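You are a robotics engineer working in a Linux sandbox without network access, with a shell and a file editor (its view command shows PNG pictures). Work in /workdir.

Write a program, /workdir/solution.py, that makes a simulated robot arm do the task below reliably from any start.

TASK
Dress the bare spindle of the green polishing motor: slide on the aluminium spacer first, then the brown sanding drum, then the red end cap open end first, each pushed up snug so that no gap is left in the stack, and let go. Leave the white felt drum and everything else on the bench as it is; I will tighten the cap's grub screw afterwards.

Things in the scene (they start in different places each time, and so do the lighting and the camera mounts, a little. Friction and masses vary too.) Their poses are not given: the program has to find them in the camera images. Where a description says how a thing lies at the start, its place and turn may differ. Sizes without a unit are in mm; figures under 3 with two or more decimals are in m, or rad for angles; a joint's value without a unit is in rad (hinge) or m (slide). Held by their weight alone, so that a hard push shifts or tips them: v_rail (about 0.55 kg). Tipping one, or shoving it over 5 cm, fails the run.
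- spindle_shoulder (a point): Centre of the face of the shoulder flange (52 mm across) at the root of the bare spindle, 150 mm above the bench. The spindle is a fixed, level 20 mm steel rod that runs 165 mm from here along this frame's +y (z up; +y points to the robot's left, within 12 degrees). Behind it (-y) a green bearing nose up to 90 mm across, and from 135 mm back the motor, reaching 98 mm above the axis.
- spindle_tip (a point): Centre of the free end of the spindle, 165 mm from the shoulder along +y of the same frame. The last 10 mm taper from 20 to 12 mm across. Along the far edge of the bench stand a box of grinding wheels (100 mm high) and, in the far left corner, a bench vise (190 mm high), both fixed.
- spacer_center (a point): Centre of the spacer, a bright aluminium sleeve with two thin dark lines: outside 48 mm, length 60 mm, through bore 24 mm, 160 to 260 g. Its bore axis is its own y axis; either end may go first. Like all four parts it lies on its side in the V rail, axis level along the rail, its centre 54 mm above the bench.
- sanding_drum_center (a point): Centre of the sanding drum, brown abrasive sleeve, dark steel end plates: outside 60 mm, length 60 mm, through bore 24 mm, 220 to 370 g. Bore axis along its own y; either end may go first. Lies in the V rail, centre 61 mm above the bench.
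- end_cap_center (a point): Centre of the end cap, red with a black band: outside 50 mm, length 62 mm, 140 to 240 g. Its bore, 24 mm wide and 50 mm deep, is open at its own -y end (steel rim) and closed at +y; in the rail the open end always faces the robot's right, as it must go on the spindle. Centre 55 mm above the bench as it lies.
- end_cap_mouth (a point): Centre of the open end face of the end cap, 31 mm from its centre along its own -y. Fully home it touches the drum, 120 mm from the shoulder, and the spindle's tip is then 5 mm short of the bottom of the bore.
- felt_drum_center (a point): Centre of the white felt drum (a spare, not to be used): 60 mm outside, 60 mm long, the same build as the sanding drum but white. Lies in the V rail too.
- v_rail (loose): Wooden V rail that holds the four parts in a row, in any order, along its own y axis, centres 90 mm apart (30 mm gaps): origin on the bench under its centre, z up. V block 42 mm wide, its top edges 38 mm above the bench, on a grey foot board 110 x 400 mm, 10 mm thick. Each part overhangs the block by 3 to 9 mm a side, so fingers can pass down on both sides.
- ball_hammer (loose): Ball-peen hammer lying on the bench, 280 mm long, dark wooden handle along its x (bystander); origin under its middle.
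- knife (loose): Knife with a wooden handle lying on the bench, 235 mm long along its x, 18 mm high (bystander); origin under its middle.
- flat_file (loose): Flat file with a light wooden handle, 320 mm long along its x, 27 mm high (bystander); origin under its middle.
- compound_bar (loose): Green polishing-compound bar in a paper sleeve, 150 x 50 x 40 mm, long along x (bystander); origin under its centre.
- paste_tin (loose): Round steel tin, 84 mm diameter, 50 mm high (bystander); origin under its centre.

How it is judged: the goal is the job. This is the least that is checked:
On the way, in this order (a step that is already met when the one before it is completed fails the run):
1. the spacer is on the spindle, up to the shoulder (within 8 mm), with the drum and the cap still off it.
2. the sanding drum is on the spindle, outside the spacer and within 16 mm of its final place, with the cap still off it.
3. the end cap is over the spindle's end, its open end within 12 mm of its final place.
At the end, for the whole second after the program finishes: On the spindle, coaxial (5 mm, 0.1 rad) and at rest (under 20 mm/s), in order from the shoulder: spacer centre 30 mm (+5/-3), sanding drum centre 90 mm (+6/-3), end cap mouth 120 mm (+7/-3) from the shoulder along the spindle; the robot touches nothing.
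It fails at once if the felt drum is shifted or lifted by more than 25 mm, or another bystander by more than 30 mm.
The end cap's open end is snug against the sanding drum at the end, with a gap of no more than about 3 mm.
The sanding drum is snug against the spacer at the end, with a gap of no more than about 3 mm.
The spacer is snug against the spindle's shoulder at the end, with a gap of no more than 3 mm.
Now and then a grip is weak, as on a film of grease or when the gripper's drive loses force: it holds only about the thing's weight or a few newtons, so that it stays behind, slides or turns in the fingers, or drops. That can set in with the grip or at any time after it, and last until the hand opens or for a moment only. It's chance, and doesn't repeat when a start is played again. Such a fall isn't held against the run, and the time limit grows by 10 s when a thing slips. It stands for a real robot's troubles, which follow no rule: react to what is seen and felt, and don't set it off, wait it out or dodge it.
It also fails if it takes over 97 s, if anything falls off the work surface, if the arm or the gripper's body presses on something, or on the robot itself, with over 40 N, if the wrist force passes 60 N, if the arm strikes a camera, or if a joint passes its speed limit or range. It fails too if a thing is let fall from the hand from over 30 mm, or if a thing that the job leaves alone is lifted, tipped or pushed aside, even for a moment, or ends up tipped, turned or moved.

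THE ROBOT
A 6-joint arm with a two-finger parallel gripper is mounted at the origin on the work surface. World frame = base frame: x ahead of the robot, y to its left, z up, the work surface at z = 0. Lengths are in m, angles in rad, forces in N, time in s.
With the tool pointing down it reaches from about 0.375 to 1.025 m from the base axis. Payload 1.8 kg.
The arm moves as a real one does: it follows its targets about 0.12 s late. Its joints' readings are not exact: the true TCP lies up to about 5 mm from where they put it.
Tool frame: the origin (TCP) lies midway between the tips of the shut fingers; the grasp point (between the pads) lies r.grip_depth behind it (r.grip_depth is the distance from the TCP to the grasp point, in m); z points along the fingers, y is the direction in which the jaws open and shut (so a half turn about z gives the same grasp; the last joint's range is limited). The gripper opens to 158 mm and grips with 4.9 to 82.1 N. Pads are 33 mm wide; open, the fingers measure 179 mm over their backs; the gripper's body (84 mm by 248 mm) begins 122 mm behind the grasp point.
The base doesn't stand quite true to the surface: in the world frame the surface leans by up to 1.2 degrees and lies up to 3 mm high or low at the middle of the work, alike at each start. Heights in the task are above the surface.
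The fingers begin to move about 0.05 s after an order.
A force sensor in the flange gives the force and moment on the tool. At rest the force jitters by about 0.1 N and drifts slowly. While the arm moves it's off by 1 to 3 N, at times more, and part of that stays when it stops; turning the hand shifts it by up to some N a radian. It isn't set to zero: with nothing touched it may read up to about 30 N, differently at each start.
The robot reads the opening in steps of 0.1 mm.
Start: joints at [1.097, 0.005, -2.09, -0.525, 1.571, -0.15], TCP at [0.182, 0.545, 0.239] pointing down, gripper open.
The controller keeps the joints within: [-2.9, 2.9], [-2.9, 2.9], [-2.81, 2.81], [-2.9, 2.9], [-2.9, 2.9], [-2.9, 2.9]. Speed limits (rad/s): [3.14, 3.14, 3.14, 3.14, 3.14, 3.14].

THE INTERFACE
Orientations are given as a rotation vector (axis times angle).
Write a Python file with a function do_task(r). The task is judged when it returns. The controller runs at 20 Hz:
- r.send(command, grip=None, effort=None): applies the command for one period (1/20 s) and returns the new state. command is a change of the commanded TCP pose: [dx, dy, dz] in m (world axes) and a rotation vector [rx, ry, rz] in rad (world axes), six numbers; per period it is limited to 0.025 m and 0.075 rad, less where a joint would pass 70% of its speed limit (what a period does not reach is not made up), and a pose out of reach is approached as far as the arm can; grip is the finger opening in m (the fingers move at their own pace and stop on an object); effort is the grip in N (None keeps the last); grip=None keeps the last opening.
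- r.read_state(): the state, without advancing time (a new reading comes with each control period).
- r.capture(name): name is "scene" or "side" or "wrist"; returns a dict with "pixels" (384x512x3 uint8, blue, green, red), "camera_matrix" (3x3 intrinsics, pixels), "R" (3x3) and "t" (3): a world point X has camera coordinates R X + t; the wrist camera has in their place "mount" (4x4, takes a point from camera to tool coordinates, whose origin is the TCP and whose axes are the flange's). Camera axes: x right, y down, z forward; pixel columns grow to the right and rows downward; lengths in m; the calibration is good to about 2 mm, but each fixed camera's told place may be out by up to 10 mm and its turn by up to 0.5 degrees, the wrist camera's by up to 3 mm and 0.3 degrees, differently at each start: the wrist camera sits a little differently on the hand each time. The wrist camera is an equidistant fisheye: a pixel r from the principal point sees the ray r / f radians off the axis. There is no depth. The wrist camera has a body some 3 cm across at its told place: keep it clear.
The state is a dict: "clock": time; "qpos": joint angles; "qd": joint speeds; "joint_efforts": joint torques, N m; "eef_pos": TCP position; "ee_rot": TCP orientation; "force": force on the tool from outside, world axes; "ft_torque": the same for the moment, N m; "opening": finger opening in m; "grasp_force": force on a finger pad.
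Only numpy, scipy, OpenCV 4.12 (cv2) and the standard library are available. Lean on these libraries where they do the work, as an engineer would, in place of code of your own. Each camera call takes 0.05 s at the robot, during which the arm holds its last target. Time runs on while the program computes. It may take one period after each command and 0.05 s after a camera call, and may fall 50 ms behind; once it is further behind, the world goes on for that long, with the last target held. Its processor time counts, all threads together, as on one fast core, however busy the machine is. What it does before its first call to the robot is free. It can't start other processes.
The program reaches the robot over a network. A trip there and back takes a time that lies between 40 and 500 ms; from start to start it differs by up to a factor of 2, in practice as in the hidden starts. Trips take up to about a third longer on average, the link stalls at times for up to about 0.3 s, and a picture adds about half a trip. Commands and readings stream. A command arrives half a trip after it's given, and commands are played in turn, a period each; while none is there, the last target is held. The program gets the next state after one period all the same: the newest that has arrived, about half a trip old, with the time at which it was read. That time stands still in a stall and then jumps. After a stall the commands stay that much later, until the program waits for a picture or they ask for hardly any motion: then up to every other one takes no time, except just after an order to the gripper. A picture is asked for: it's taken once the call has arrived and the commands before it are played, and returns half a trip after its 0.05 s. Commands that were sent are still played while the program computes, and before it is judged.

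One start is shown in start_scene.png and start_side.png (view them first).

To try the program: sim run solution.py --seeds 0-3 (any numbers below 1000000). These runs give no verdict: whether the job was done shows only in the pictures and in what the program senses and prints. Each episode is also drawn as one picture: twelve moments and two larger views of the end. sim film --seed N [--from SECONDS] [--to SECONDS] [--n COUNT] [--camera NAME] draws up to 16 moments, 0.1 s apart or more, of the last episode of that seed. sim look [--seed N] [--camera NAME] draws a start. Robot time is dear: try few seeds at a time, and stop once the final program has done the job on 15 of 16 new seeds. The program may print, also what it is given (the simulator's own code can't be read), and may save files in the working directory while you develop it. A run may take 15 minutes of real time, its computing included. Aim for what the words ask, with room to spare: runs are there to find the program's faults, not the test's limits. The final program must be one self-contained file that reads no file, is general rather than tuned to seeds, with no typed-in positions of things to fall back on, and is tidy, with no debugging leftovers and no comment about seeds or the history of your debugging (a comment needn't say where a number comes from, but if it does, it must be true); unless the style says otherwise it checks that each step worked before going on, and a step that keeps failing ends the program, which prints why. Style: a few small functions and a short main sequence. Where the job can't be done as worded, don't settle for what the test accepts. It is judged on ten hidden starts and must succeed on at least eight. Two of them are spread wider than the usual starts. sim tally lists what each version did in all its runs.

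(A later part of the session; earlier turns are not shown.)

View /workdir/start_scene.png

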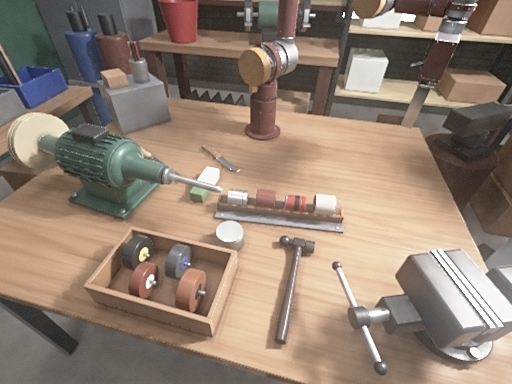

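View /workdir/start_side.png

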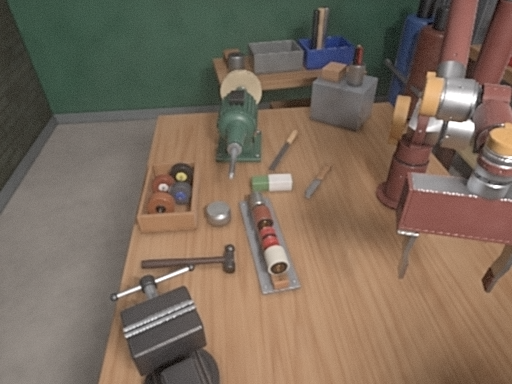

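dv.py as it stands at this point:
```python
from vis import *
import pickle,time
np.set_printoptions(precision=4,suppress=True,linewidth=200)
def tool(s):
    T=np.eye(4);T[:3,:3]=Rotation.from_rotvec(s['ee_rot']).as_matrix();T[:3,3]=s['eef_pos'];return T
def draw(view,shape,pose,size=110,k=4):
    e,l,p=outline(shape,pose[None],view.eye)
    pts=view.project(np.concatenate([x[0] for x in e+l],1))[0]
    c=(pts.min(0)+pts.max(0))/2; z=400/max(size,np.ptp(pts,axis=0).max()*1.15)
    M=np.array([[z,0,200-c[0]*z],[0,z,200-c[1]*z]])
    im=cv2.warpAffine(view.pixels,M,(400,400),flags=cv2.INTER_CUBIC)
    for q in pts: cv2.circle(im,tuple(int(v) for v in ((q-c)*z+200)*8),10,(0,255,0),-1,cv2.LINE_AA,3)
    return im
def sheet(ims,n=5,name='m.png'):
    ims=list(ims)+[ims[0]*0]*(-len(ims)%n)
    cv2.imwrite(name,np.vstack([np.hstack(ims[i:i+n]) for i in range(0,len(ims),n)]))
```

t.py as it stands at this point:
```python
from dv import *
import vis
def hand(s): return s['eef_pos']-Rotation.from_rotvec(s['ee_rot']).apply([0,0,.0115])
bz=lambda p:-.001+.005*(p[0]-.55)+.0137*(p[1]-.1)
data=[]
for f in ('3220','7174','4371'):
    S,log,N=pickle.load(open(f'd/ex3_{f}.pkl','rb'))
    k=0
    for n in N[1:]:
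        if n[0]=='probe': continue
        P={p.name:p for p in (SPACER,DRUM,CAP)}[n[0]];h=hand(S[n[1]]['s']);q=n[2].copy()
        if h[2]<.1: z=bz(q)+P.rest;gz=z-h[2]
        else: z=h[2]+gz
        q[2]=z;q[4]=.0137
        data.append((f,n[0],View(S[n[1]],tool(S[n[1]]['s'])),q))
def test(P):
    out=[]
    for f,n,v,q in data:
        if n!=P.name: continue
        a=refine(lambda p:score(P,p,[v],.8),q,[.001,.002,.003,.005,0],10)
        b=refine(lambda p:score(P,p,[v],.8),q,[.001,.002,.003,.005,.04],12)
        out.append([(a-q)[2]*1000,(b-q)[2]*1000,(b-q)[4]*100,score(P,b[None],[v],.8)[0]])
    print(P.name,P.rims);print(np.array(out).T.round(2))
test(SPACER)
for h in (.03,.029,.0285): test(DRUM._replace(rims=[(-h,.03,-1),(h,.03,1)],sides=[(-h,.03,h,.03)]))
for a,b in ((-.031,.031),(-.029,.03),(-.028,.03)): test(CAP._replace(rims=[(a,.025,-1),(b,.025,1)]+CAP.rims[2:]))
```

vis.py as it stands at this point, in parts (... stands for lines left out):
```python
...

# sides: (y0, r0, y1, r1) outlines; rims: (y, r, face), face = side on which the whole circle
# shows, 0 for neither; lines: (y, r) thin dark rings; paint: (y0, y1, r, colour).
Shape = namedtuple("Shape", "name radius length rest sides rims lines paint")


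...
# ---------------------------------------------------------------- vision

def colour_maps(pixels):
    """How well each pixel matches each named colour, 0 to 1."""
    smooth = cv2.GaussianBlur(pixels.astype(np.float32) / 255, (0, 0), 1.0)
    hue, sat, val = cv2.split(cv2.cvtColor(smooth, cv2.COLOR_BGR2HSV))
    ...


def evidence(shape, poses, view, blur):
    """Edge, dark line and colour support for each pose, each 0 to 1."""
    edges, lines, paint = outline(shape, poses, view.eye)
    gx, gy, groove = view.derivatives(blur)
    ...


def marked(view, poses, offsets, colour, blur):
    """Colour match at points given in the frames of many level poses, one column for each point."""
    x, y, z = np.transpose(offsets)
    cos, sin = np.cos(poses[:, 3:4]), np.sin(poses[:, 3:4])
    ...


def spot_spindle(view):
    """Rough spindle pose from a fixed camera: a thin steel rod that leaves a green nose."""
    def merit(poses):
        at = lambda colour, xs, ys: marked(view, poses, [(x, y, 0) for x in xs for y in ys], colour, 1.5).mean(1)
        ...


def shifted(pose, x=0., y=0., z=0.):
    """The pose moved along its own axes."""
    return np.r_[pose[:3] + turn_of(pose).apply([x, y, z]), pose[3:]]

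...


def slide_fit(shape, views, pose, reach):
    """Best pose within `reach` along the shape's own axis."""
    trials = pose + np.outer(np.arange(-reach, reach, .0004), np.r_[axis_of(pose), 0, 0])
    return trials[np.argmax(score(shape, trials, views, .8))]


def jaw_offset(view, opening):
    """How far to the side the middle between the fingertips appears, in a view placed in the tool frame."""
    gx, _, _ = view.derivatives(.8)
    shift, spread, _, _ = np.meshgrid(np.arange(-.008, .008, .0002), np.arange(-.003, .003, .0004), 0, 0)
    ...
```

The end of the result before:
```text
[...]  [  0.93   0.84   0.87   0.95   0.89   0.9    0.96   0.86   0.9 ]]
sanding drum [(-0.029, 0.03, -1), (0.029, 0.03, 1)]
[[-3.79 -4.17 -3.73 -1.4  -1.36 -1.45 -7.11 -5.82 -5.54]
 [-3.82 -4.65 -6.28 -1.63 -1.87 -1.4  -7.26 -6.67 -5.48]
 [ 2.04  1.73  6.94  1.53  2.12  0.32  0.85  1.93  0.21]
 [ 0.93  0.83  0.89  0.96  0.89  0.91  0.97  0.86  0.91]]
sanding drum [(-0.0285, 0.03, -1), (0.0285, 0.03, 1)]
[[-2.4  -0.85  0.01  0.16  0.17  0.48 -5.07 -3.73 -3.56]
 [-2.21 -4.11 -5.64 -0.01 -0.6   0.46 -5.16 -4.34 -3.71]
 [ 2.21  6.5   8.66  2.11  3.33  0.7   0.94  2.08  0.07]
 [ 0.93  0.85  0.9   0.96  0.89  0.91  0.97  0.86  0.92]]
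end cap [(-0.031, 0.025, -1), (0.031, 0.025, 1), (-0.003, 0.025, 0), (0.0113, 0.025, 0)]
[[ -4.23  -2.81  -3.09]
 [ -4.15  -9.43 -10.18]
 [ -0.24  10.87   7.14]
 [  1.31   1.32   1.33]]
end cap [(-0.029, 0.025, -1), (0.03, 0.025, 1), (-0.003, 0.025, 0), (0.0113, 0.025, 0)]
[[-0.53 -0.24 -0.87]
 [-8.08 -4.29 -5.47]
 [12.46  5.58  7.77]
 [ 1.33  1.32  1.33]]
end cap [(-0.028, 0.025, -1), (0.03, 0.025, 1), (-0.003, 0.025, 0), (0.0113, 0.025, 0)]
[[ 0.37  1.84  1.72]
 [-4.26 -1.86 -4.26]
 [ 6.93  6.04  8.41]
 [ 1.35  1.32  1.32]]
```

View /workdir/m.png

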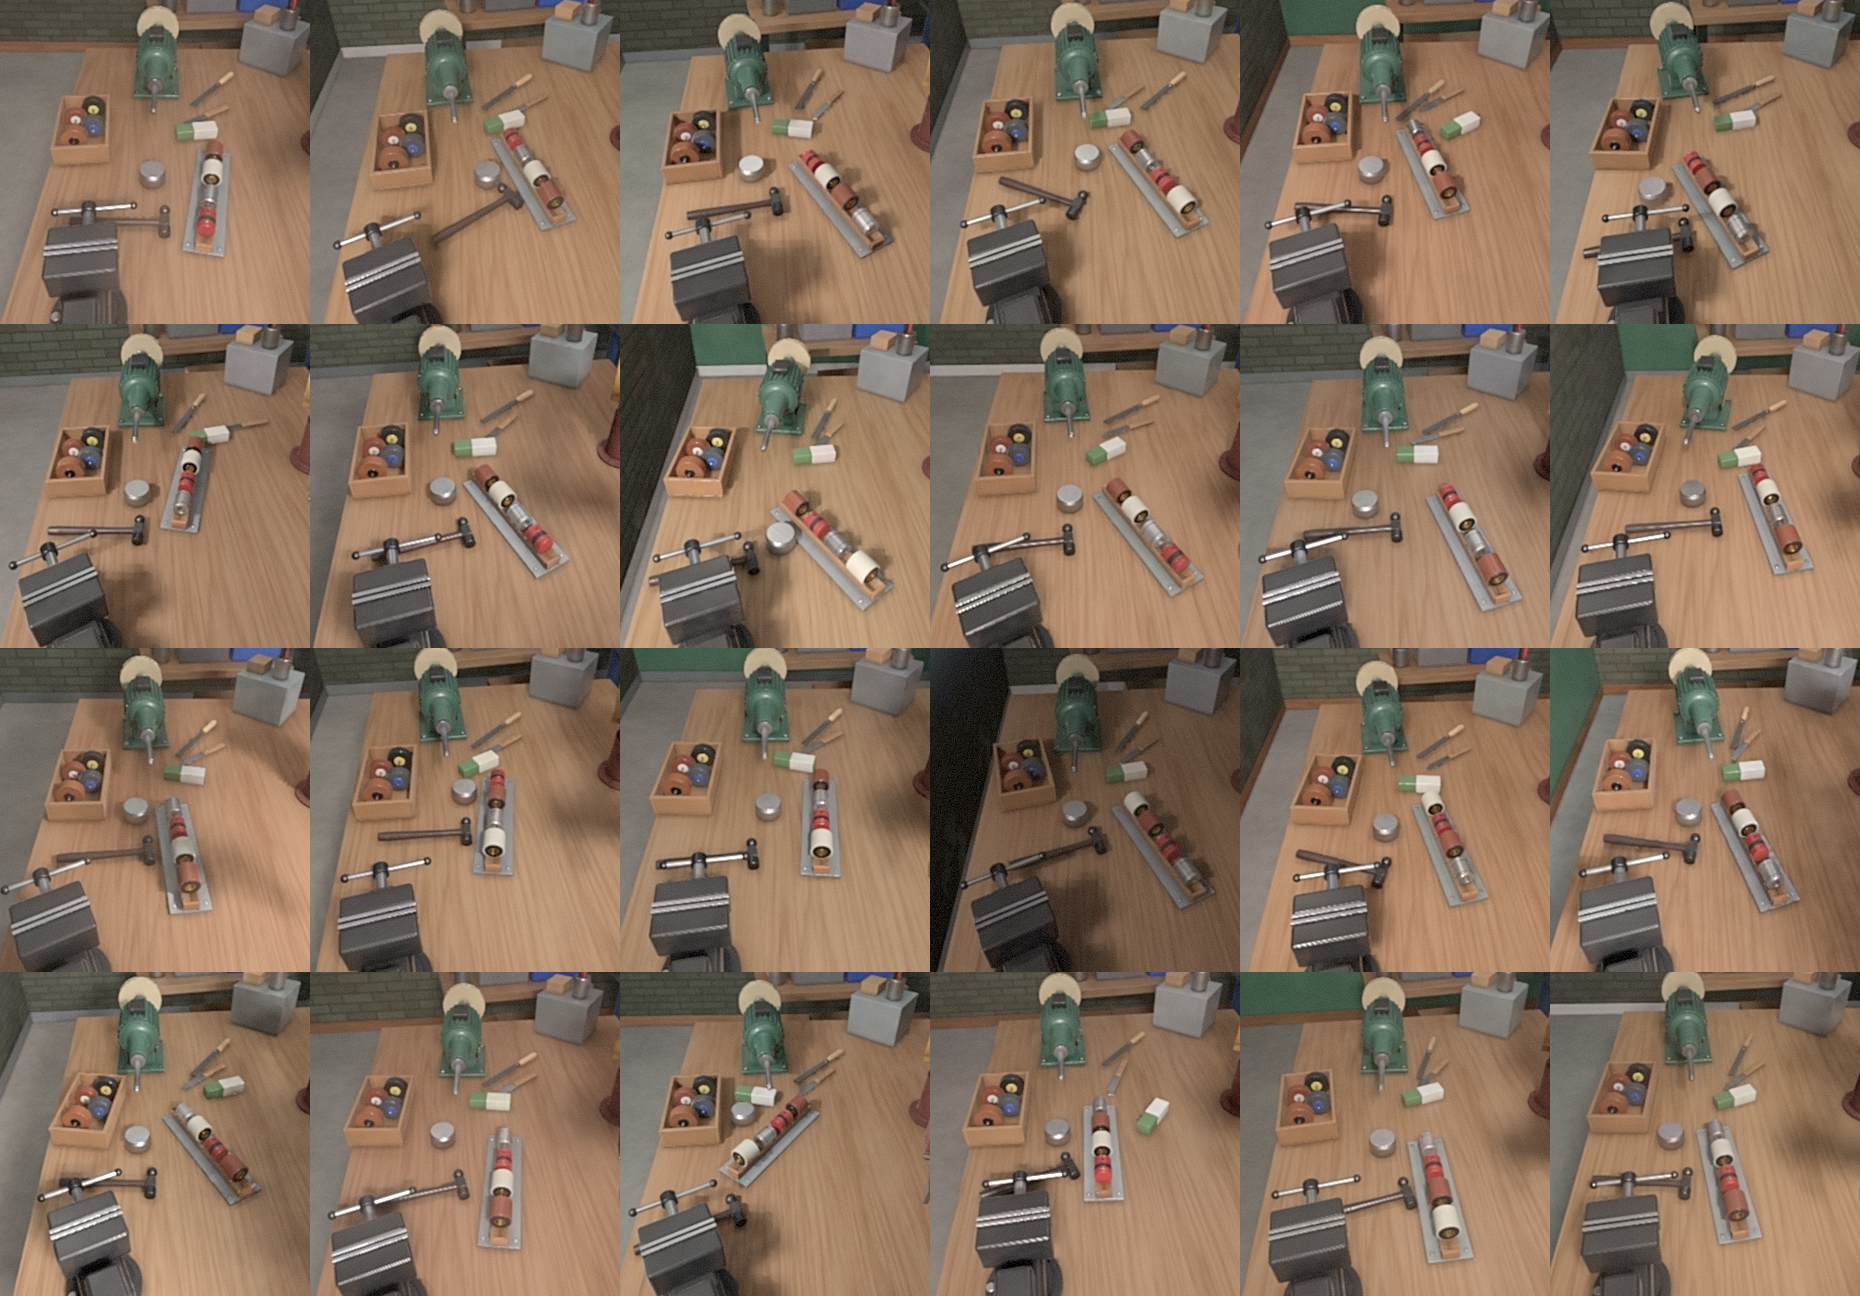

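```bash
cd /workdir; cat > solution.py <<'E'
"""Dress the polishing spindle: spacer, sanding drum and end cap, each pushed up snug.

Things are found by fitting cylinder models to the pictures; the parts are slid on under force
guidance. A pose is [x, y, z, yaw, pitch, roll]; with no turn its axis (own y) is world +y.
"""
from collections import namedtuple
from itertools import permutations

import cv2
import numpy as np
from scipy.spatial.transform import Rotation


class Failure(Exception):
    """A step that did not work, even when tried again."""


# ---------------------------------------------------------------- models and poses

# Along a shape's axis: sides (y0, r0, y1, r1) are outlines, rims (y, r, face) are circular edges,
# with face -1 or 1 at an end, lines (y, r) are thin dark rings, paint is (y0, y1, r, colour).
Shape = namedtuple("Shape", "name radius length rest sides rims lines paint")


def sleeve(name, radius, length, rest, ends, paint, bands=(), lines=()):
    return Shape(name, radius, length, rest, [(ends[0], radius, ends[1], radius)],
                 [(ends[0], radius, -1), (ends[1], radius, 1)] + [(y, radius, 0) for y in bands],
                 [(y, radius) for y in lines], [(a, b, radius, colour) for a, b, colour in paint])


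SPACER = sleeve("spacer", .024, .060, .054, (-.03, .03), [(-.027, .027, "pale")], lines=(-.018, .018))
DRUM = sleeve("sanding drum", .030, .060, .061, (-.0286, .0286), [(-.026, .026, "brown")])
FELT = sleeve("felt drum", .030, .060, .061, (-.0286, .0286), [(-.026, .026, "pale")])
CAP = sleeve("end cap", .025, .062, .055, (-.029, .030),
             [(-.027, -.005, "red"), (-.001, .009, "dark"), (.013, .029, "red")], (-.003, .0113), (.02,))
SPINDLE = Shape("spindle", .010, .165, .150,
                [(.015, .01, .085, .01), (.085, .01, .155, .01), (.155, .01, .165, .006),
                 (-.008, .026, 0, .026), (-.045, .029, -.02, .027)],
                [(0, .026, 1), (-.008, .026, 0), (.165, .006, 1)], [],
                [(.015, .16, .01, "pale"), (-.007, -.001, .026, "pale"), (-.017, -.012, .015, "dark"),
                 (-.035, -.021, .027, "green")])
ROD_END = SPINDLE._replace(sides=[(.125, .01, .155, .01), (.155, .01, .165, .006)], rims=[(.165, .006, 1)],
                           paint=[(.125, .16, .01, "pale")])
STACK = (SPACER, DRUM, CAP)
RAIL_SLOTS = (-.135, -.045, .045, .135)
BORE_PLAY = .002
BENCH_PLANE = np.array([.005, .0137, -.005])  # the base's fixed lean on the bench: z = a x + b y + c


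def unit(v):
    return v / np.linalg.norm(v, axis=-1, keepdims=True)


def axis_of(pose):
    yaw, pitch = pose[..., 3], pose[..., 4]
    return np.stack([-np.sin(yaw) * np.cos(pitch), np.cos(yaw) * np.cos(pitch), np.sin(pitch)], -1)


def turn_of(pose):
    return Rotation.from_euler("ZXY", pose[3:])


def shifted(pose, x=0., y=0., z=0.):
    """The pose moved along its own axes."""
    return np.r_[pose[:3] + turn_of(pose).apply([x, y, z]), pose[3:]]


def local(pose, points):
    """World points in the frame of a pose."""
    return turn_of(pose).inv().apply(points - pose[:3])


def level(pose, height):
    """The pose laid parallel to the bench, at a height above it."""
    x, y, _, yaw = pose[:4]
    return np.array([x, y, height + BENCH_PLANE @ [x, y, 1], yaw, BENCH_PLANE @ [-np.sin(yaw), np.cos(yaw), 0], 0])


# ---------------------------------------------------------------- model fitting

def colour_maps(image):
    """How well each pixel matches each named colour, 0 to 1."""
    hue, sat, val = cv2.split(cv2.cvtColor(cv2.GaussianBlur(image, (0, 0), 1.), cv2.COLOR_BGR2HSV))
    hue = (hue + 90) % 360 - 90

    def ramp(x, zero, one):
        return np.clip((x - zero) / (one - zero), 0, 1)
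    return {"red": ramp(hue, -25, -15) * ramp(hue, 9, 5) * ramp(sat, .2, .32) * ramp(val, .2, .3),
            "brown": ramp(hue, 5, 9) * ramp(hue, 20, 16) * ramp(sat, .16, .26) * ramp(val, .15, .25),
            "green": ramp(hue, 80, 110) * ramp(hue, 190, 170) * ramp(sat, .1, .2),
            "pale": ramp(sat, .24, .14) * ramp(val, .15, .3),
            "dark": ramp(val, .55, .4) * ramp(sat, .45, .3)}


class View:
    """One picture, evenly exposed, with its camera placed in the world."""

    def __init__(self, shot, tool=None):
        self.K, self.fisheye = shot["camera_matrix"], "mount" in shot
        if self.fisheye:
            camera = tool @ shot["mount"]
            self.R, self.eye = camera[:3, :3].T, camera[:3, 3]
        else:
            self.R, self.eye = shot["R"], -shot["R"].T @ shot["t"]
        gain = .66 / np.median(shot["pixels"][100:280:4, 100:400:4].max(-1))
        image = np.minimum(shot["pixels"] * np.float32(gain), 1)
        self.colours, self.filtered = colour_maps(image), {}
        self.lab = cv2.cvtColor(image, cv2.COLOR_BGR2Lab) * np.float32([1, 3, 3])

    def project(self, points):
        c = (points - self.eye) @ self.R.T
        off_axis = np.hypot(c[..., 0], c[..., 1]) + 1e-9
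        scale = np.arctan2(off_axis, c[..., 2]) / off_axis if self.fisheye else 1 / c[..., 2]
        return (c[..., :2] * (scale * self.K[0, 0])[..., None] + self.K[:2, 2]).astype(np.float32)

    def sample(self, image, points):
        """Values of an image at an (n, m, 3) array of world points; zero outside the picture."""
        uv = self.project(points)
        return np.concatenate([cv2.remap(image, uv[i:i + 30000], None, cv2.INTER_LINEAR)
                               for i in range(0, len(uv), 30000)])

    def derivatives(self, blur):
        """Colour gradients (x and y, stacked) and a map of thin dark lines, at one scale."""
        if blur not in self.filtered:
            lab = cv2.GaussianBlur(self.lab, (0, 0), blur)
            gradients = [cv2.Scharr(lab, -1, dx, 1 - dx, scale=blur / 32) for dx in (1, 0)]
            grooves = cv2.morphologyEx(self.lab[..., 0], cv2.MORPH_BLACKHAT, np.ones((5, 5), np.uint8))
            self.filtered[blur] = *gradients, cv2.GaussianBlur(grooves, (0, 0), blur) * blur
        return self.filtered[blur]


def outline(shape, poses, eye):
    """What a camera at `eye` sees of many poses: edges and lines as (points, tangents), paint as (points, colour)."""
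    centre, axis = poses[:, None, :3], axis_of(poses)[:, None]
    along = np.sum((eye - centre) * axis, -1, keepdims=True)
    across = eye - centre - along * axis
    distance = np.linalg.norm(across, axis=-1, keepdims=True)
    front, side = across / distance, np.cross(axis, across / distance)

    def span(a, b, n):
        return a + (b - a) * ((np.arange(n) + .5) / n)[None, :, None]

    def limb(r):
        return np.arccos(np.minimum(r / distance, 1))

    def ring(y, r, angle):
        cos, sin = np.cos(angle), np.sin(angle)
        return centre + y * axis + r * (cos * front + sin * side), cos * side - sin * front

    edges = []
    for y0, r0, y1, r1 in shape.sides:
        n = int(np.clip((y1 - y0) / .004, 3, 14))
        for sign in (-1, 1):
            points = ring(span(y0, y1, n), span(r0, r1, n), sign * limb(r0))[0]
            edges.append((points, np.gradient(points, axis=1)))
    for y, r, face in shape.rims:
        edges.append(ring(y, r, span(-1, 1, 12 if r > .01 else 4) * limb(r)))
        if face * np.mean((along - y) / distance) > .12:
            edges.append(ring(y, r, np.pi + span(-1.2, 1.2, 8 if r > .01 else 3)))
    lines = [ring(y, r, span(-.8, .8, 10) * limb(r)) for y, r in shape.lines]
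    paint = [(np.hstack([ring(span(y0, y1, 4), r, k * limb(r))[0] for k in (-.5, 0, .5)]), colour)
             for y0, y1, r, colour in shape.paint]
    return edges, lines, paint


def evidence(shape, poses, view, blur):
    """Edge, dark line and colour support for each pose, each 0 to 1."""
    edges, lines, paint = outline(shape, poses, view.eye)
    gx, gy, grooves = view.derivatives(blur)
    points, tangents = map(np.hstack, zip(*edges))
    t = unit(view.project(points + 1e-3 * unit(tangents)) - view.project(points) + 1e-6)
    step = np.linalg.norm(view.sample(gx, points) * t[..., 1:] - view.sample(gy, points) * t[..., :1], axis=-1)
    depths = [view.sample(grooves, points) for points, _ in lines] or [np.zeros((len(poses), 1))]
    return (np.mean(step / (step + 6), 1), np.mean([d / (d + 8) for d in depths], (0, 2)),
            np.mean([view.sample(view.colours[colour], points).mean(1) for points, colour in paint], 0))


def score(shape, poses, views, blur=.8):
    return np.mean([np.dot([1, .5, .4], evidence(shape, np.atleast_2d(poses), view, blur)) for view in views], 0)


def grid(centre, **ranges):
    """Poses round a centre; each keyword gives a coordinate's (reach, step)."""
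    axes = []
    for middle, name in zip(centre, ("x", "y", "z", "yaw", "pitch", "roll")):
        reach, step = ranges.get(name, (0, 1))
        axes.append(middle + step * np.arange(-round(reach / step), round(reach / step) + 1))
    return np.stack(np.meshgrid(*axes), -1).reshape(-1, 6)


def best_of(merit, trials):
    return trials[np.argmax(merit(trials))]


def refine(merit, start, rounds=6, x=0., y=0., z=0., yaw=0., pitch=0.):
    """Cross-entropy search for the best `merit` near `start`, over the coordinates that are given a spread."""
    rng = np.random.default_rng(0)
    mean, cov = start, np.diag(np.square([x, y, z, yaw, pitch, 0]))
    for _ in range(rounds):
        trials = rng.multivariate_normal(mean, cov, 128, method="eigh", check_valid="ignore")
        elite = trials[np.argsort(merit(trials))[-16:]]
        cov = .85 * (elite - mean).T @ (elite - mean) / len(elite) + .15 * cov
        mean = elite.mean(0)
    return mean


def polish(shape, views, pose, **spread):
    """Fit a shape to the pictures from a close guess, first blurred and then sharp."""
    pose = refine(lambda p: score(shape, p, views, 2.), pose, 4, **spread)
    return refine(lambda p: score(shape, p, views), pose, **{k: v / 2 for k, v in spread.items()})


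def slide_fit(shape, views, pose, reach):
    """Best pose within `reach` along the shape's own axis."""
    trials = pose + np.outer(np.arange(-reach, reach, .0003), np.r_[axis_of(pose), 0, 0, 0])
    return best_of(lambda p: score(shape, p, views), trials)


def locate(shape, views, guess, reach, turn, z=0.):
    """Best pose within `reach` and `turn` of a guess; `z` is the doubt about its height."""
    trials = grid(guess, x=(reach, .004), y=(reach, .004), yaw=(turn, .008 / shape.length))
    pose = best_of(lambda p: score(shape, p, views[:1], 2.), trials)
    pose = polish(shape, views, pose, x=.002, y=.002, z=z, yaw=.003 / shape.length)
    return polish(shape, views, slide_fit(shape, views, pose, .014), x=.001, y=.001, z=z / 2, yaw=.001 / shape.length)


def marked(view, poses, offsets, colour, blur):
    """Colour match at points given in the frames of many level poses, one column for each point."""
    x, y, z = np.transpose(offsets)
    cos, sin = np.cos(poses[:, 3:4]), np.sin(poses[:, 3:4])
    points = poses[:, None, :3] + np.stack([x * cos - y * sin, x * sin + y * cos, z + 0 * cos], -1)
    return view.sample(cv2.GaussianBlur(view.colours[colour], (0, 0), blur), points)


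# ---------------------------------------------------------------- finding things

def spot_spindle(view):
    """Rough spindle pose from a fixed camera: a thin steel rod that leaves a green nose."""
    def merit(poses):
        def at(colour, xs, ys):
            return marked(view, poses, [(x, y, 0) for x in xs for y in ys], colour, 1.5).mean(1)
        rod = (.03, .07, .11, .15)
        return (at("pale", [0], rod) - at("pale", [-.035, .035], rod) - .3 * at("pale", [0], [.19])
                + at("green", [0], [-.03, -.08, -.2]) - at("green", [0], [0, .03]))
    trials = grid([.65, -.1, SPINDLE.rest, 0, 0, 0], x=(.3, .012), y=(.3, .015), yaw=(.36, .09))
    return refine(merit, best_of(merit, trials), x=.006, y=.008, yaw=.05)


def spot_rail(view):
    """Rough pose of the row of parts from a fixed camera: a red, a brown and two pale ones over a grey board."""
    def merit(poses):
        red, brown, pale = (marked(view, poses, [(0, y, 0) for y in RAIL_SLOTS], colour, 3.)
                            for colour in ("red", "brown", "pale"))
        rows = [1.5 * red[:, a] + brown[:, b] + pale[:, c] + pale[:, d]
                for a, b, c, d in permutations(range(4)) if c < d]
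        board = marked(view, poses, [(.04, y, -.047) for y in (-.18, -.06, .06, .18)], "pale", 2.)
        return np.max(rows, 0) + board.sum(1) / 2
    trials = grid([.58, .2, .057, 0, 0, 0], x=(.3, .015), y=(.32, .02), yaw=(1.3, .1))
    return refine(merit, best_of(merit, trials), x=.008, y=.01, yaw=.05)


def read_rail(view, rough):
    """Poses of the rail and of its four parts, by name, from a wrist picture of the whole rail."""
    near, slots = grid(rough, x=(.02, .01), y=(.02, .01)), {}
    for part, colour in ((CAP, "red"), (DRUM, "brown")):
        i = np.argmax(marked(view, near, [(0, y, 0) for y in RAIL_SLOTS], colour, 6.).max(0))
        slots[i] = part, locate(part, [view], level(shifted(rough, y=RAIL_SLOTS[i]), part.rest), .028, .12)
    if len(slots) < 2:
        raise Failure("the end cap and the sanding drum cannot be told apart in the rail")
    a, b = slots[min(slots)][1], slots[max(slots)][1]
    rail = level(shifted(np.r_[a[:3], np.arctan2(a[0] - b[0], b[1] - a[1]), 0, 0], y=-RAIL_SLOTS[min(slots)]), 0)
    poses = {part.name: level(np.r_[pose[:3], rail[3]], part.rest) for part, pose in slots.values()}
    pale = [RAIL_SLOTS[i] for i in range(4) if i not in slots]
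    options = [[(part, slide_fit(part, [view], level(shifted(rail, y=y), part.rest), .012))
                for part, y in zip((SPACER, FELT), order)] for order in (pale, pale[::-1])]
    best = max(options, key=lambda option: sum(score(part, pose, [view])[0] for part, pose in option))
    return {"rail": rail, **poses, **{part.name: pose for part, pose in best}}


def recognised(shape, pose, view):
    """Whether the picture really shows the shape at this pose."""
    edge, line, colour = np.ravel(evidence(shape, pose[None], view, .8))
    return edge > .33 and colour > .45 and (line > .12 or not shape.lines)


def jaw_offset(view, opening):
    """How far to the side the middle between the fingertips appears, in a view placed in the tool frame."""
    shift, spread = (a.reshape(-1, 1) for a in np.meshgrid(np.arange(-.006, .006, .0002), np.arange(-.001, .003, .0004)))
    contrast = 0
    for sign in (-1, 1):
        x, y = np.broadcast_arrays(np.linspace(-.012, .008, 20), shift + sign * (opening / 2 + spread))
        step = view.sample(view.derivatives(.8)[0], np.stack([x, y, 0 * x], -1)).mean(1)
        contrast += np.sqrt(np.linalg.norm(step, axis=-1))
    return shift[np.argmax(contrast), 0]


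# ---------------------------------------------------------------- the arm

PERIOD = .05
TRAVEL_HEIGHT = .22
GRIP_FORCE = 45.
TOOL_IN_HAND = Rotation.from_matrix([[0, -1, 0], [-1, 0, 0], [0, 0, -1]])


class Arm:
    """Moves the hand by poses of its grasp point; its y axis is that of a held part, with the camera toward -y."""

    def __init__(self, r):
        self.r, self.state = r, r.read_state()
        self.target = np.r_[self.pose()[:4], 0, 0]
        self.camera_error = np.array([0, jaw_offset(View(r.capture("wrist"), np.eye(4)), self.state["opening"]), 0])

    def pose(self):
        tool = Rotation.from_rotvec(self.state["ee_rot"])
        yaw, pitch, roll = (tool * TOOL_IN_HAND.inv()).as_euler("ZXY")
        position = self.state["eef_pos"] - tool.apply([0, 0, self.r.grip_depth])
        return np.r_[position, usable_yaw(yaw, position), pitch, roll]

    def step(self, target, **grip):
        old, new = (shifted(pose, z=-self.r.grip_depth) for pose in (self.target, target))
        turn = (turn_of(new) * turn_of(old).inv()).as_rotvec()
        self.target, self.state = target, self.r.send(np.r_[new[:3] - old[:3], turn], **grip)

    def move(self, *goals, speed=.5, stop=lambda: False, **grip):
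        """Pass smoothly by each goal and end at the last. False if `stop` ended the move."""
        start, legs, begin, end = self.target, [], 0., 0.
        for leg in np.diff([start, *goals], axis=0):
            length, angle = np.linalg.norm(leg[:3]), np.linalg.norm(leg[3:])
            duration = max(1.5 * length / speed, np.sqrt(length / .3), 1.1 * angle, 2 * PERIOD)
            begin = max(begin, end - .3 * duration)
            legs.append((leg, begin, duration))
            begin, end = begin + .7 * duration, begin + duration
        for t in np.arange(PERIOD, end + PERIOD, PERIOD):
            done = [(leg, np.clip((t - begin) / duration, 0, 1)) for leg, begin, duration in legs]
            self.step(start + sum(leg * u * u * (3 - 2 * u) for leg, u in done), **grip)
            if stop():
                return False
        return True

    def wait(self, reading, tolerance, least, **grip):
        """Hold still until a reading has stayed the same for 0.1 s, after at least `least` s."""
        start, trail = self.state["clock"], []
        for _ in range(40):
            self.step(self.target, **grip)
            now = self.state["clock"]
            trail.append((now, reading()))
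            earlier = [value for clock, value in trail if clock < now - .09]
            if now > start + least and earlier and np.abs(trail[-1][1] - earlier[-1]).max() < tolerance:
                return

    def settle(self):
        self.wait(lambda: self.state["eef_pos"], .0003, .24)

    def grip(self, opening):
        self.wait(lambda: self.state["opening"], .0004, .44, grip=opening, effort=GRIP_FORCE)

    def holds(self, part):
        return abs(self.state["opening"] - 2 * part.radius) < .005

    def look(self):
        self.settle()
        shot = self.r.capture("wrist")
        self.state = self.r.read_state()
        tool = np.eye(4)
        tool[:3, :3] = Rotation.from_rotvec(self.state["ee_rot"]).as_matrix()
        tool[:3, 3] = self.state["eef_pos"] - tool[:3, :3] @ self.camera_error
        return View(shot, tool)


def usable_yaw(yaw, position):
    """The same heading, counted within the turn that the last joint allows at this position."""
    middle = np.arctan2(position[1], position[0]) + np.pi / 2
    return (yaw - middle + np.pi) % (2 * np.pi) - np.pi + middle


def at_height(pose, z):
    return np.r_[pose[:2], z, pose[3:]]


def carried(hand, held):
    """World poses of a part for one or many poses `held` in the hand."""
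    held = np.asarray(held)
    return np.concatenate([hand[:3] + turn_of(hand).apply(held[..., :3]), hand[3:] + held[..., 3:]], -1)


def hand_for(pose, held):
    """The hand pose that puts a held part at `pose`."""
    return shifted(np.r_[pose[:4], pose[4] - held[4], 0], *-held[:3])


def clearance(hand, world):
    """Least distance from the fingers, gripper body and camera to the motor and what is on its spindle."""
    ys = np.arange(-.4, .165, .01)
    radii = np.select([ys < -.135, ys < -.015, ys < world["filled"] + .005], [.1, .045, .03], SPINDLE.radius)
    centres = local(hand, world["spindle"][:3] + np.outer(ys, axis_of(world["spindle"])))
    boxes = [((0, 0, .06), (.06, .02, .07)), ((0, 0, .222), (.124, .042, .1)), ((0, -.07, .216), (.03, .02, .02))]
    return min(np.min(np.linalg.norm(np.maximum(np.abs(centres - middle) - half, 0), axis=1) - radii)
               for middle, half in boxes)


def grasp_pose(part, pose, world):
    """A hand pose across the part: upright and deep if there is room, else leaning clear of the spindle."""
    height = pose[2] - level(pose, 0)[2]
    options = [(np.clip(height - .02, 0, .006), 0, 0), (0, 0, 0), (0, 0, .12), (0, 0, -.12)]
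    options += [(0, sign * pitch, 0) for pitch in (.25, .45, .65) for sign in (-1, 1)]
    hands = [pose + [0, 0, -depth, 0, pitch, roll] for depth, pitch, roll in options]
    hand = max(hands, key=lambda hand: min(clearance(hand, world), .008))
    if clearance(hand, world) < 0:
        raise Failure(f"the {part.name} lies where the hand cannot reach it")
    return hand


# ---------------------------------------------------------------- the steps

def survey(arm):
    """Find the spindle and the parts: roughly with the scene camera, then closely with the wrist camera."""
    scene = View(arm.r.capture("scene"))
    spindle, rail = level(spot_spindle(scene), SPINDLE.rest), level(spot_rail(scene), 0)
    arm.move(shifted(rail, y=.05, z=.26))
    view = arm.look()
    arm.target[:3] = arm.pose()[:3]  # the first reading was taken while the arm sagged
    world = read_rail(view, rail + [0, 0, .057, 0, 0, 0])
    for part in STACK:
        if not recognised(part, world[part.name], view):
            raise Failure(f"the {part.name} is not to be seen in the rail")
    views = []
    for x in (-.05, .05):
        arm.move(shifted(spindle, x=x, y=.145, z=.075))
        views.append(arm.look())
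    spindle = locate(SPINDLE, views, spindle, .028, .15, z=.003)
    if not recognised(SPINDLE, spindle, views[1]):
        raise Failure("the spindle is not to be seen")
    return {**world, "spindle": level(spindle, SPINDLE.rest), "filled": 0.}


def pick(arm, part, pose, world):
    """Grip the part where it lies. Returns its pose in the hand, or None."""
    hand = grasp_pose(part, pose, world)
    free = arm.state["force"]
    arm.move(at_height(hand, TRAVEL_HEIGHT), at_height(hand, hand[2] + .05), grip=2 * part.radius + .026)
    if not arm.move(hand, speed=.12, stop=lambda: np.linalg.norm(arm.state["force"] - free) > 12):
        return None
    view = arm.look()
    seen = polish(part, [view], pose, x=.002, y=.002, z=.003, yaw=.01)
    if not recognised(part, seen, view):
        return None
    arm.camera_error[2] -= seen[2] - pose[2]
    seen[2] = pose[2]
    error = seen[:2] - pose[:2] + hand[:2] - arm.pose()[:2]
    if np.linalg.norm(error) > .001:
        arm.move(arm.target + np.r_[error, 0, 0, 0, 0])
        arm.settle()
    arm.grip(0)
    hand = arm.pose()
    return np.r_[0, local(hand, seen[:3])[1:], 0, seen[4] - hand[4], 0] if arm.holds(part) else None


def check_hold(arm, part, held, view):
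    """The part's pose in the hand as the picture shows it, or None if it is not to be seen there."""
    hand = arm.pose()

    def merit(poses, blur=.8):
        return score(part, carried(hand, poses), [view], blur)
    steady = refine(merit, held, y=.002, z=.002)
    moved = best_of(lambda p: merit(p, 2.), grid(held, y=(.024, .003), z=(.016, .004), pitch=(.75, .15)))
    moved = refine(merit, moved, 10, y=.002, z=.003, pitch=.08)
    if merit(moved) > merit(steady) + .06:
        steady = moved
    elif abs(steady[2] - held[2]) < .0025:
        steady[2] = held[2]
    return steady if recognised(part, carried(hand, steady), view) else None


def push(arm, part, held, spindle, seat):
    """Slide the held part toward `seat`, yielding to side forces. Returns how far from the shoulder its face stopped."""
    frame, free, stalled = turn_of(spindle), arm.state["force"], []

    def face(hand):
        return local(spindle, carried(hand, held)[:3])[1] - part.length / 2
    for _ in range(200):
        force, goal, clock = frame.inv().apply(arm.state["force"] - free), face(arm.target), arm.state["clock"]
        stalled = stalled + [face(arm.pose())] if force[1] > 6 else []
        if len(stalled) > 5 and stalled[-5] - stalled[-1] < .0005 or goal < seat - .012 or not arm.holds(part):
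            break
        speed = .02 if SPINDLE.length - .016 < goal < SPINDLE.length + .003 or goal < seat + .008 else .07
        velocity = np.sign(force) * np.clip(np.abs(force) - 1.8, 0, 6) * .0008
        velocity[1] = -speed * np.clip((9 - force[1]) / 6, -.3, 1)
        arm.step(arm.target + np.r_[frame.apply(velocity) * PERIOD, 0, 0, 0])
        while arm.state["clock"] == clock:
            arm.step(arm.target)
    return face(arm.pose())


def thread(arm, part, held, world):
    """Carry the part to the spindle and slide it on. False if it is dropped or will not go on."""
    spindle = world["spindle"]
    entry = shifted(spindle, y=SPINDLE.length + part.length / 2 + .012)
    goal = hand_for(entry, held)
    lifted = at_height(arm.target, max(goal[2], .15))
    behind = max(local(lifted * [1, 1, 1, 0, 0, 0] + spindle * [0, 0, 0, 1, 1, 1], goal[:3])[1], 0)
    if not arm.move(lifted, lifted + np.r_[behind * axis_of(spindle), 0, 0, 0], goal, stop=lambda: not arm.holds(part)):
        return False
    for rise in (0, -.004, .004, -.008, .008):
        view = arm.look()
        seen = check_hold(arm, part, held, view) if arm.holds(part) else None
        if seen is None:
            return False
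        held = seen
        rod = polish(ROD_END, [view], spindle, x=.0015)
        goal = hand_for(entry + np.r_[rod[:2] - spindle[:2], rise, 0, 0, 0], held)
        if np.linalg.norm(goal - arm.target) > .001:
            arm.move(goal, speed=.1)
            arm.settle()
        stopped = push(arm, part, held, spindle, world["filled"])
        if stopped < SPINDLE.length - part.length / 2 - .005:
            return True
        if not arm.holds(part):
            return False
        arm.move(goal, speed=.1)
    return False


def let_go(arm, part):
    """Take the load off the arm, open the hand and rise clear."""
    arm.move(np.r_[arm.pose()[:3], arm.target[3:]])
    arm.settle()
    arm.grip(2 * part.radius + .03)
    arm.move(at_height(arm.target, TRAVEL_HEIGHT))


def inspect(arm, part, world):
    """From above: the part's pose on the spindle and its gap to what is before it, or None if it is not there."""
    spindle, seat, view = world["spindle"], world["filled"], arm.look()

    def fit(shape, y, reach):
        guess = shifted(spindle, y=y, z=0 if shape is SPINDLE else -BORE_PLAY)
        return polish(shape, [view], slide_fit(shape, [view], guess, reach), x=.001, y=.001)
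    room = (SPINDLE.length - seat) / 2
    pose = fit(part, seat + room + part.length / 4, room)
    if not recognised(part, pose, view):
        return None
    before = (SPINDLE, *STACK)[STACK.index(part)]
    half = 0 if before is SPINDLE else before.length / 2
    return pose, local(fit(before, seat - half, .004), pose[:3])[1] - half - part.length / 2


def make_snug(arm, part, world):
    """Push the part home again until the picture shows no gap. False if it is not on the spindle."""
    for _ in range(4):
        found = inspect(arm, part, world)
        if found is None or found[1] < .0018:
            return found is not None
        hand = shifted(found[0], y=.005)
        arm.move(at_height(hand, TRAVEL_HEIGHT), hand, speed=.25)
        arm.settle()
        arm.grip(0)
        push(arm, part, np.array([0, -.005, 0, 0, 0, 0]), world["spindle"], world["filled"])
        let_go(arm, part)
    raise Failure(f"the {part.name} will not go up snug")


def find_again(arm, part, world):
    raise Failure("lost")


def mount(arm, part, world):
    """Put one part on the spindle, fetching it again if it slips."""
    pose = world[part.name]
    for _ in range(4):
        held = pick(arm, part, pose, world)
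        if held is not None and thread(arm, part, held, world):
            let_go(arm, part)
            if make_snug(arm, part, world):
                world["filled"] += part.length
                return
        pose = find_again(arm, part, world)
    raise Failure(f"the {part.name} could not be put on the spindle")


def do_task(r):
    try:
        arm = Arm(r)
        world = survey(arm)
        for part in STACK:
            mount(arm, part, world)
            print(f"{part.name} is on and snug at {arm.state['clock']:.1f} s")
    except Failure as why:
        print("Stopped:", why)
E
cat > trace.py <<'E'


def _wrap(name):
    f=globals()[name]
    def g(*a,**k):
        out=f(*a,**k)
        nm=[x.name for x in a if isinstance(x,Shape)]
        t=_L.log[-1][3]['clock'] if _L.log else 0
        extra=''
        if name=='recognised': extra=np.ravel(evidence(a[0],a[1][None],a[2],.8)).round(2)
        if name=='check_hold': extra=('was',a[2][[1,2,4]],'cam',a[0].camera_error); 
        if name=='push':
            n=0; F=np.array([turn_of(a[3]).inv().apply(l[3]['force']-_L.log[_W[0]][3]['force']) for l in _L.log[_W[0]:]])
            extra=('maxF',np.abs(F).max(0).round(1),'part',local(a[3],carried(a[0].pose(),a[2])[:3]))
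        if name=='grasp_pose': extra=('clear',round(clearance(out,a[2]),3))
        NOTES.append((name,nm,t,len(_L.shots)-1,out,a[1] if name=='recognised' else None))
        o=out
        if name=='inspect' and out is not None: o=round(out[1]*1000,2)
        if name in ('check_hold','pick') and out is not None: o=out[[1,2,4]]
        if name=='survey': o={k:out[k] for k in ('rail','spindle')}
        if not(name=='recognised' and out and QUIET): print('%.1f'%t,name,*nm,o,extra)
        return out
    def h(*a,**k):
        if name=='push': _W[0]=len(_L.log)-1
        return g(*a,**k)
    globals()[name]=h
_W=[0]
for _n in 'survey recognised grasp_pose pick check_hold push inspect find_again'.split(): _wrap(_n)
E
cat > mk.sh <<'E'
# usage: mk.sh TAG QUIET [extra]
(cat solution.py; echo "TAG='$1';QUIET=$2"; cat harness.py trace.py $3) > dev.py
E
sh mk.sh a 0; sim run dev.py --seeds 25,30
```

```text
seed 25: ran (43.63 s, 1.16 s of it while the program computed)
  peaks (forces smoothed over 0.04 s; joint_speed as a share of its limit): {'wrist_N': 11.28, 'joint_speed': 0.32}
  printed:
    3.5 recognised spacer True [0.41 0.42 1.  ]
    3.5 recognised sanding drum True [0.57 0.   1.  ]
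    3.5 recognised end cap True [0.62 0.44 0.97]
    6.9 recognised spindle True [0.5  0.   0.91]
    6.9 survey {'rail': array([0.3982, 0.2615, 0.0006, 0.3665, 0.011 , 0.    ]), 'spindle': array([ 0.632 , -0.0965,  0.1468, -0.0323,  0.0139,  0.    ])} 
    6.9 grasp_pose spacer [0.3478 0.3929 0.0501 0.3665 0.011  0.    ] ('clear', np.float64(0.345))
    10.3 recognised spacer True [0.46 0.64 1.  ]
    11.4 pick spacer [0.0015 0.0076 0.0006] 
    13.8 recognised spacer True [0.37 0.58 0.91]
    13.8 check_hold spacer [0.0015 0.0076 0.0006] ('was', array([0.0015, 0.0076, 0.0006]), 'cam', array([ 0.    , -0.0028, -0.0005]))
    17.9 push spacer 0.0005802397985490461 ('maxF', array([ 1.6, 10.3,  2.4]), 'part', array([ 0.0005,  0.0306, -0.0018]))
    20.2 recognised spacer True [0.44 0.59 1.  ]
    20.2 inspect spacer -0.45 
    spacer is on and snug at 20.3 s
    20.2 grasp_pose sanding drum [0.4143 0.2195 0.0551 0.3665 0.011  0.    ] ('clear', np.float64(0.176))
    22.9 recognised sanding drum True [0.58 0.   0.99]
    23.5 pick sanding drum [-0.0003  0.0073 -0.0003] 
    25.8 recognised sanding drum True [0.39 0.   1.  ]
    25.8 check_hold sanding drum [-0.0002  0.0073 -0.0003] ('was', array([-0.0003,  0.0073, -0.0003]), 'cam', array([ 0.    , -0.0028,  0.0016]))
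    29.0 push sanding drum 0.060866617238616 ('maxF', array([ 2.1, 11.1,  2. ]), 'part', array([-0.0001,  0.0909, -0.0017]))
    31.2 recognised sanding drum True [0.53 0.   1.  ]
    31.2 inspect sanding drum 0.91 
    sanding drum is on and snug at 31.3 s
    31.2 grasp_pose end cap [0.3806 0.3073 0.0501 0.3665 0.011  0.    ] ('clear', np.float64(0.265))
    34.1 recognised end cap True [0.6  0.57 0.97]
    34.7 pick end cap [ 0.0004  0.0074 -0.0001] 
    36.9 recognised end cap True [0.5  0.52 0.93]
    36.9 check_hold end cap [ 0.0014  0.0074 -0.0001] ('was', array([ 0.0004,  0.0074, -0.0001]), 'cam', array([ 0.    , -0.0028,  0.0013]))
    39.8 push end cap 0.1221773432202084 ('maxF', array([ 1.6, 10.2,  1.5]), 'part', array([-0.0004,  0.1532, -0.0012]))
    42.1 recognised end cap True [0.61 0.55 0.94]
    42.1 inspect end cap 1.3 
    end cap is on and snug at 42.2 s
    log 6991
seed 30: ran (43.54 s, 1.1 s of it while the program computed)
  peaks (forces smoothed over 0.04 s; joint_speed as a share of its limit): {'wrist_N': 15.38, 'joint_speed': 0.58}
  printed:
    4.6 recognised spacer True [0.47 0.5  0.99]
    4.6 recognised sanding drum True [0.54 0.   1.  ]
    4.6 recognised end cap True [0.66 0.3  1.  ]
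    7.6 recognised spindle True [0.53 0.   0.96]
    7.6 survey {'rail': array([ 0.5797,  0.1125, -0.0006, -0.6705,  0.0138,  0.    ]), 'spindle': array([ 0.5948, -0.1383,  0.1461,  0.0595,  0.0134,  0.    ])} 
    7.6 grasp_pose spacer [ 0.6062  0.1458  0.048  -0.6705  0.0138  0.    ] ('clear', np.float64(0.06))
    10.5 recognised spacer True [0.48 0.65 1.  ]
    11.5 pick spacer [ 0.0011  0.0063 -0.0003] 
    13.7 recognised spacer True [0.4  0.61 0.95]
    13.7 check_hold spacer [ 0.0014  0.0063 -0.0003] ('was', array([ 0.0011,  0.0063, -0.0003]), 'cam', array([ 0.    , -0.0008,  0.0019]))
    17.9 push spacer 0.0010241910796393687 ('maxF', array([ 5. , 13.9,  7.1]), 'part', array([ 0.0005,  0.031 , -0.0011]))
    20.3 recognised spacer True [0.46 0.59 1.  ]
    20.3 inspect spacer 0.55 
    spacer is on and snug at 20.4 s
    20.3 grasp_pose sanding drum [ 0.4958  0.0067  0.0586 -0.6705  0.0138 -0.12  ] ('clear', np.float64(0.021))
    22.7 recognised sanding drum True [0.59 0.   1.  ]
    23.7 pick sanding drum [ 0.0005 -0.0001 -0.0006] 
    26.0 recognised sanding drum True [0.47 0.   1.  ]
    26.0 check_hold sanding drum [-0.0001 -0.0001 -0.0006] ('was', array([ 0.0005, -0.0001, -0.0006]), 'cam', array([ 0.    , -0.0008,  0.0042]))
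    29.3 push sanding drum 0.060958732467104385 ('maxF', array([ 2.5, 11.8,  2.1]), 'part', array([ 0.0003,  0.091 , -0.0012]))
    31.6 recognised sanding drum True [0.54 0.   1.  ]
    31.6 inspect sanding drum 0.99 
    sanding drum is on and snug at 31.8 s
    31.6 grasp_pose end cap [ 0.5506  0.0757  0.0538 -0.6705 -0.2362  0.    ] ('clear', np.float64(0.013))
    34.1 recognised end cap True [0.7  0.61 0.96]
    35.2 pick end cap [0.0004 0.0004 0.2499] 
    37.2 recognised end cap True [0.6  0.4  0.96]
    37.2 check_hold end cap [0.0008 0.0004 0.2499] ('was', array([0.0004, 0.0004, 0.2499]), 'cam', array([ 0.    , -0.0008,  0.0046]))
    39.7 push end cap 0.12236208580551872 ('maxF', array([ 1.4, 11.4,  1.6]), 'part', array([ 0.0003,  0.1534, -0.0012]))
    42.0 recognised end cap True [0.69 0.5  0.95]
    42.0 inspect end cap 1.29 
    end cap is on and snug at 42.1 s
    log 3587
seed 25 drawn, picture: /workdir/pics/film_10_25.png
seed 30 drawn, picture: /workdir/pics/film_10_30.png
2 run
```

View /workdir/pics/film_10_30.png

```bash
cd /workdir; cat > dv.py <<'E'
from solution import *
import pickle,time,glob
np.set_printoptions(precision=4,suppress=True,linewidth=200)
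def tool(s):
    T=np.eye(4);T[:3,:3]=Rotation.from_rotvec(s['ee_rot']).as_matrix();T[:3,3]=s['eef_pos'];return T
def mkview(c):
    v=View(c,tool(c['s']));v.pixels=c['pixels'];return v
def draw(view,shape,pose,size=110):
    e,l,p=outline(shape,pose[None],view.eye)
    pts=view.project(np.concatenate([x[0] for x in e+l],1))[0]
    c=(pts.min(0)+pts.max(0))/2; z=400/max(size,np.ptp(pts,axis=0).max()*1.15)
    M=np.array([[z,0,200-c[0]*z],[0,z,200-c[1]*z]])
    im=cv2.warpAffine(view.pixels,M,(400,400),flags=cv2.INTER_CUBIC)
    for q in pts: cv2.circle(im,tuple(int(v) for v in ((q-c)*z+200)*8),10,(0,255,0),-1,cv2.LINE_AA,3)
    return im
def sheet(ims,n=5,name='m.png'):
    ims=list(ims)+[ims[0]*0]*(-len(ims)%n)
    cv2.imwrite(name,np.vstack([np.hstack(ims[i:i+n]) for i in range(0,len(ims),n)]))
E
cat > t.py <<'E'
from dv import *
ims=[]
for f in('6991','3587'):
    S,log,N=pickle.load(open(f'd/a_{f}.pkl','rb'))
    ims.append(cv2.resize(S[-1]['pixels'][30:270,180:350],None,fx=4,fy=4,interpolation=cv2.INTER_CUBIC))
sheet(ims,2)
E
python3 t.py
```

View /workdir/m.png

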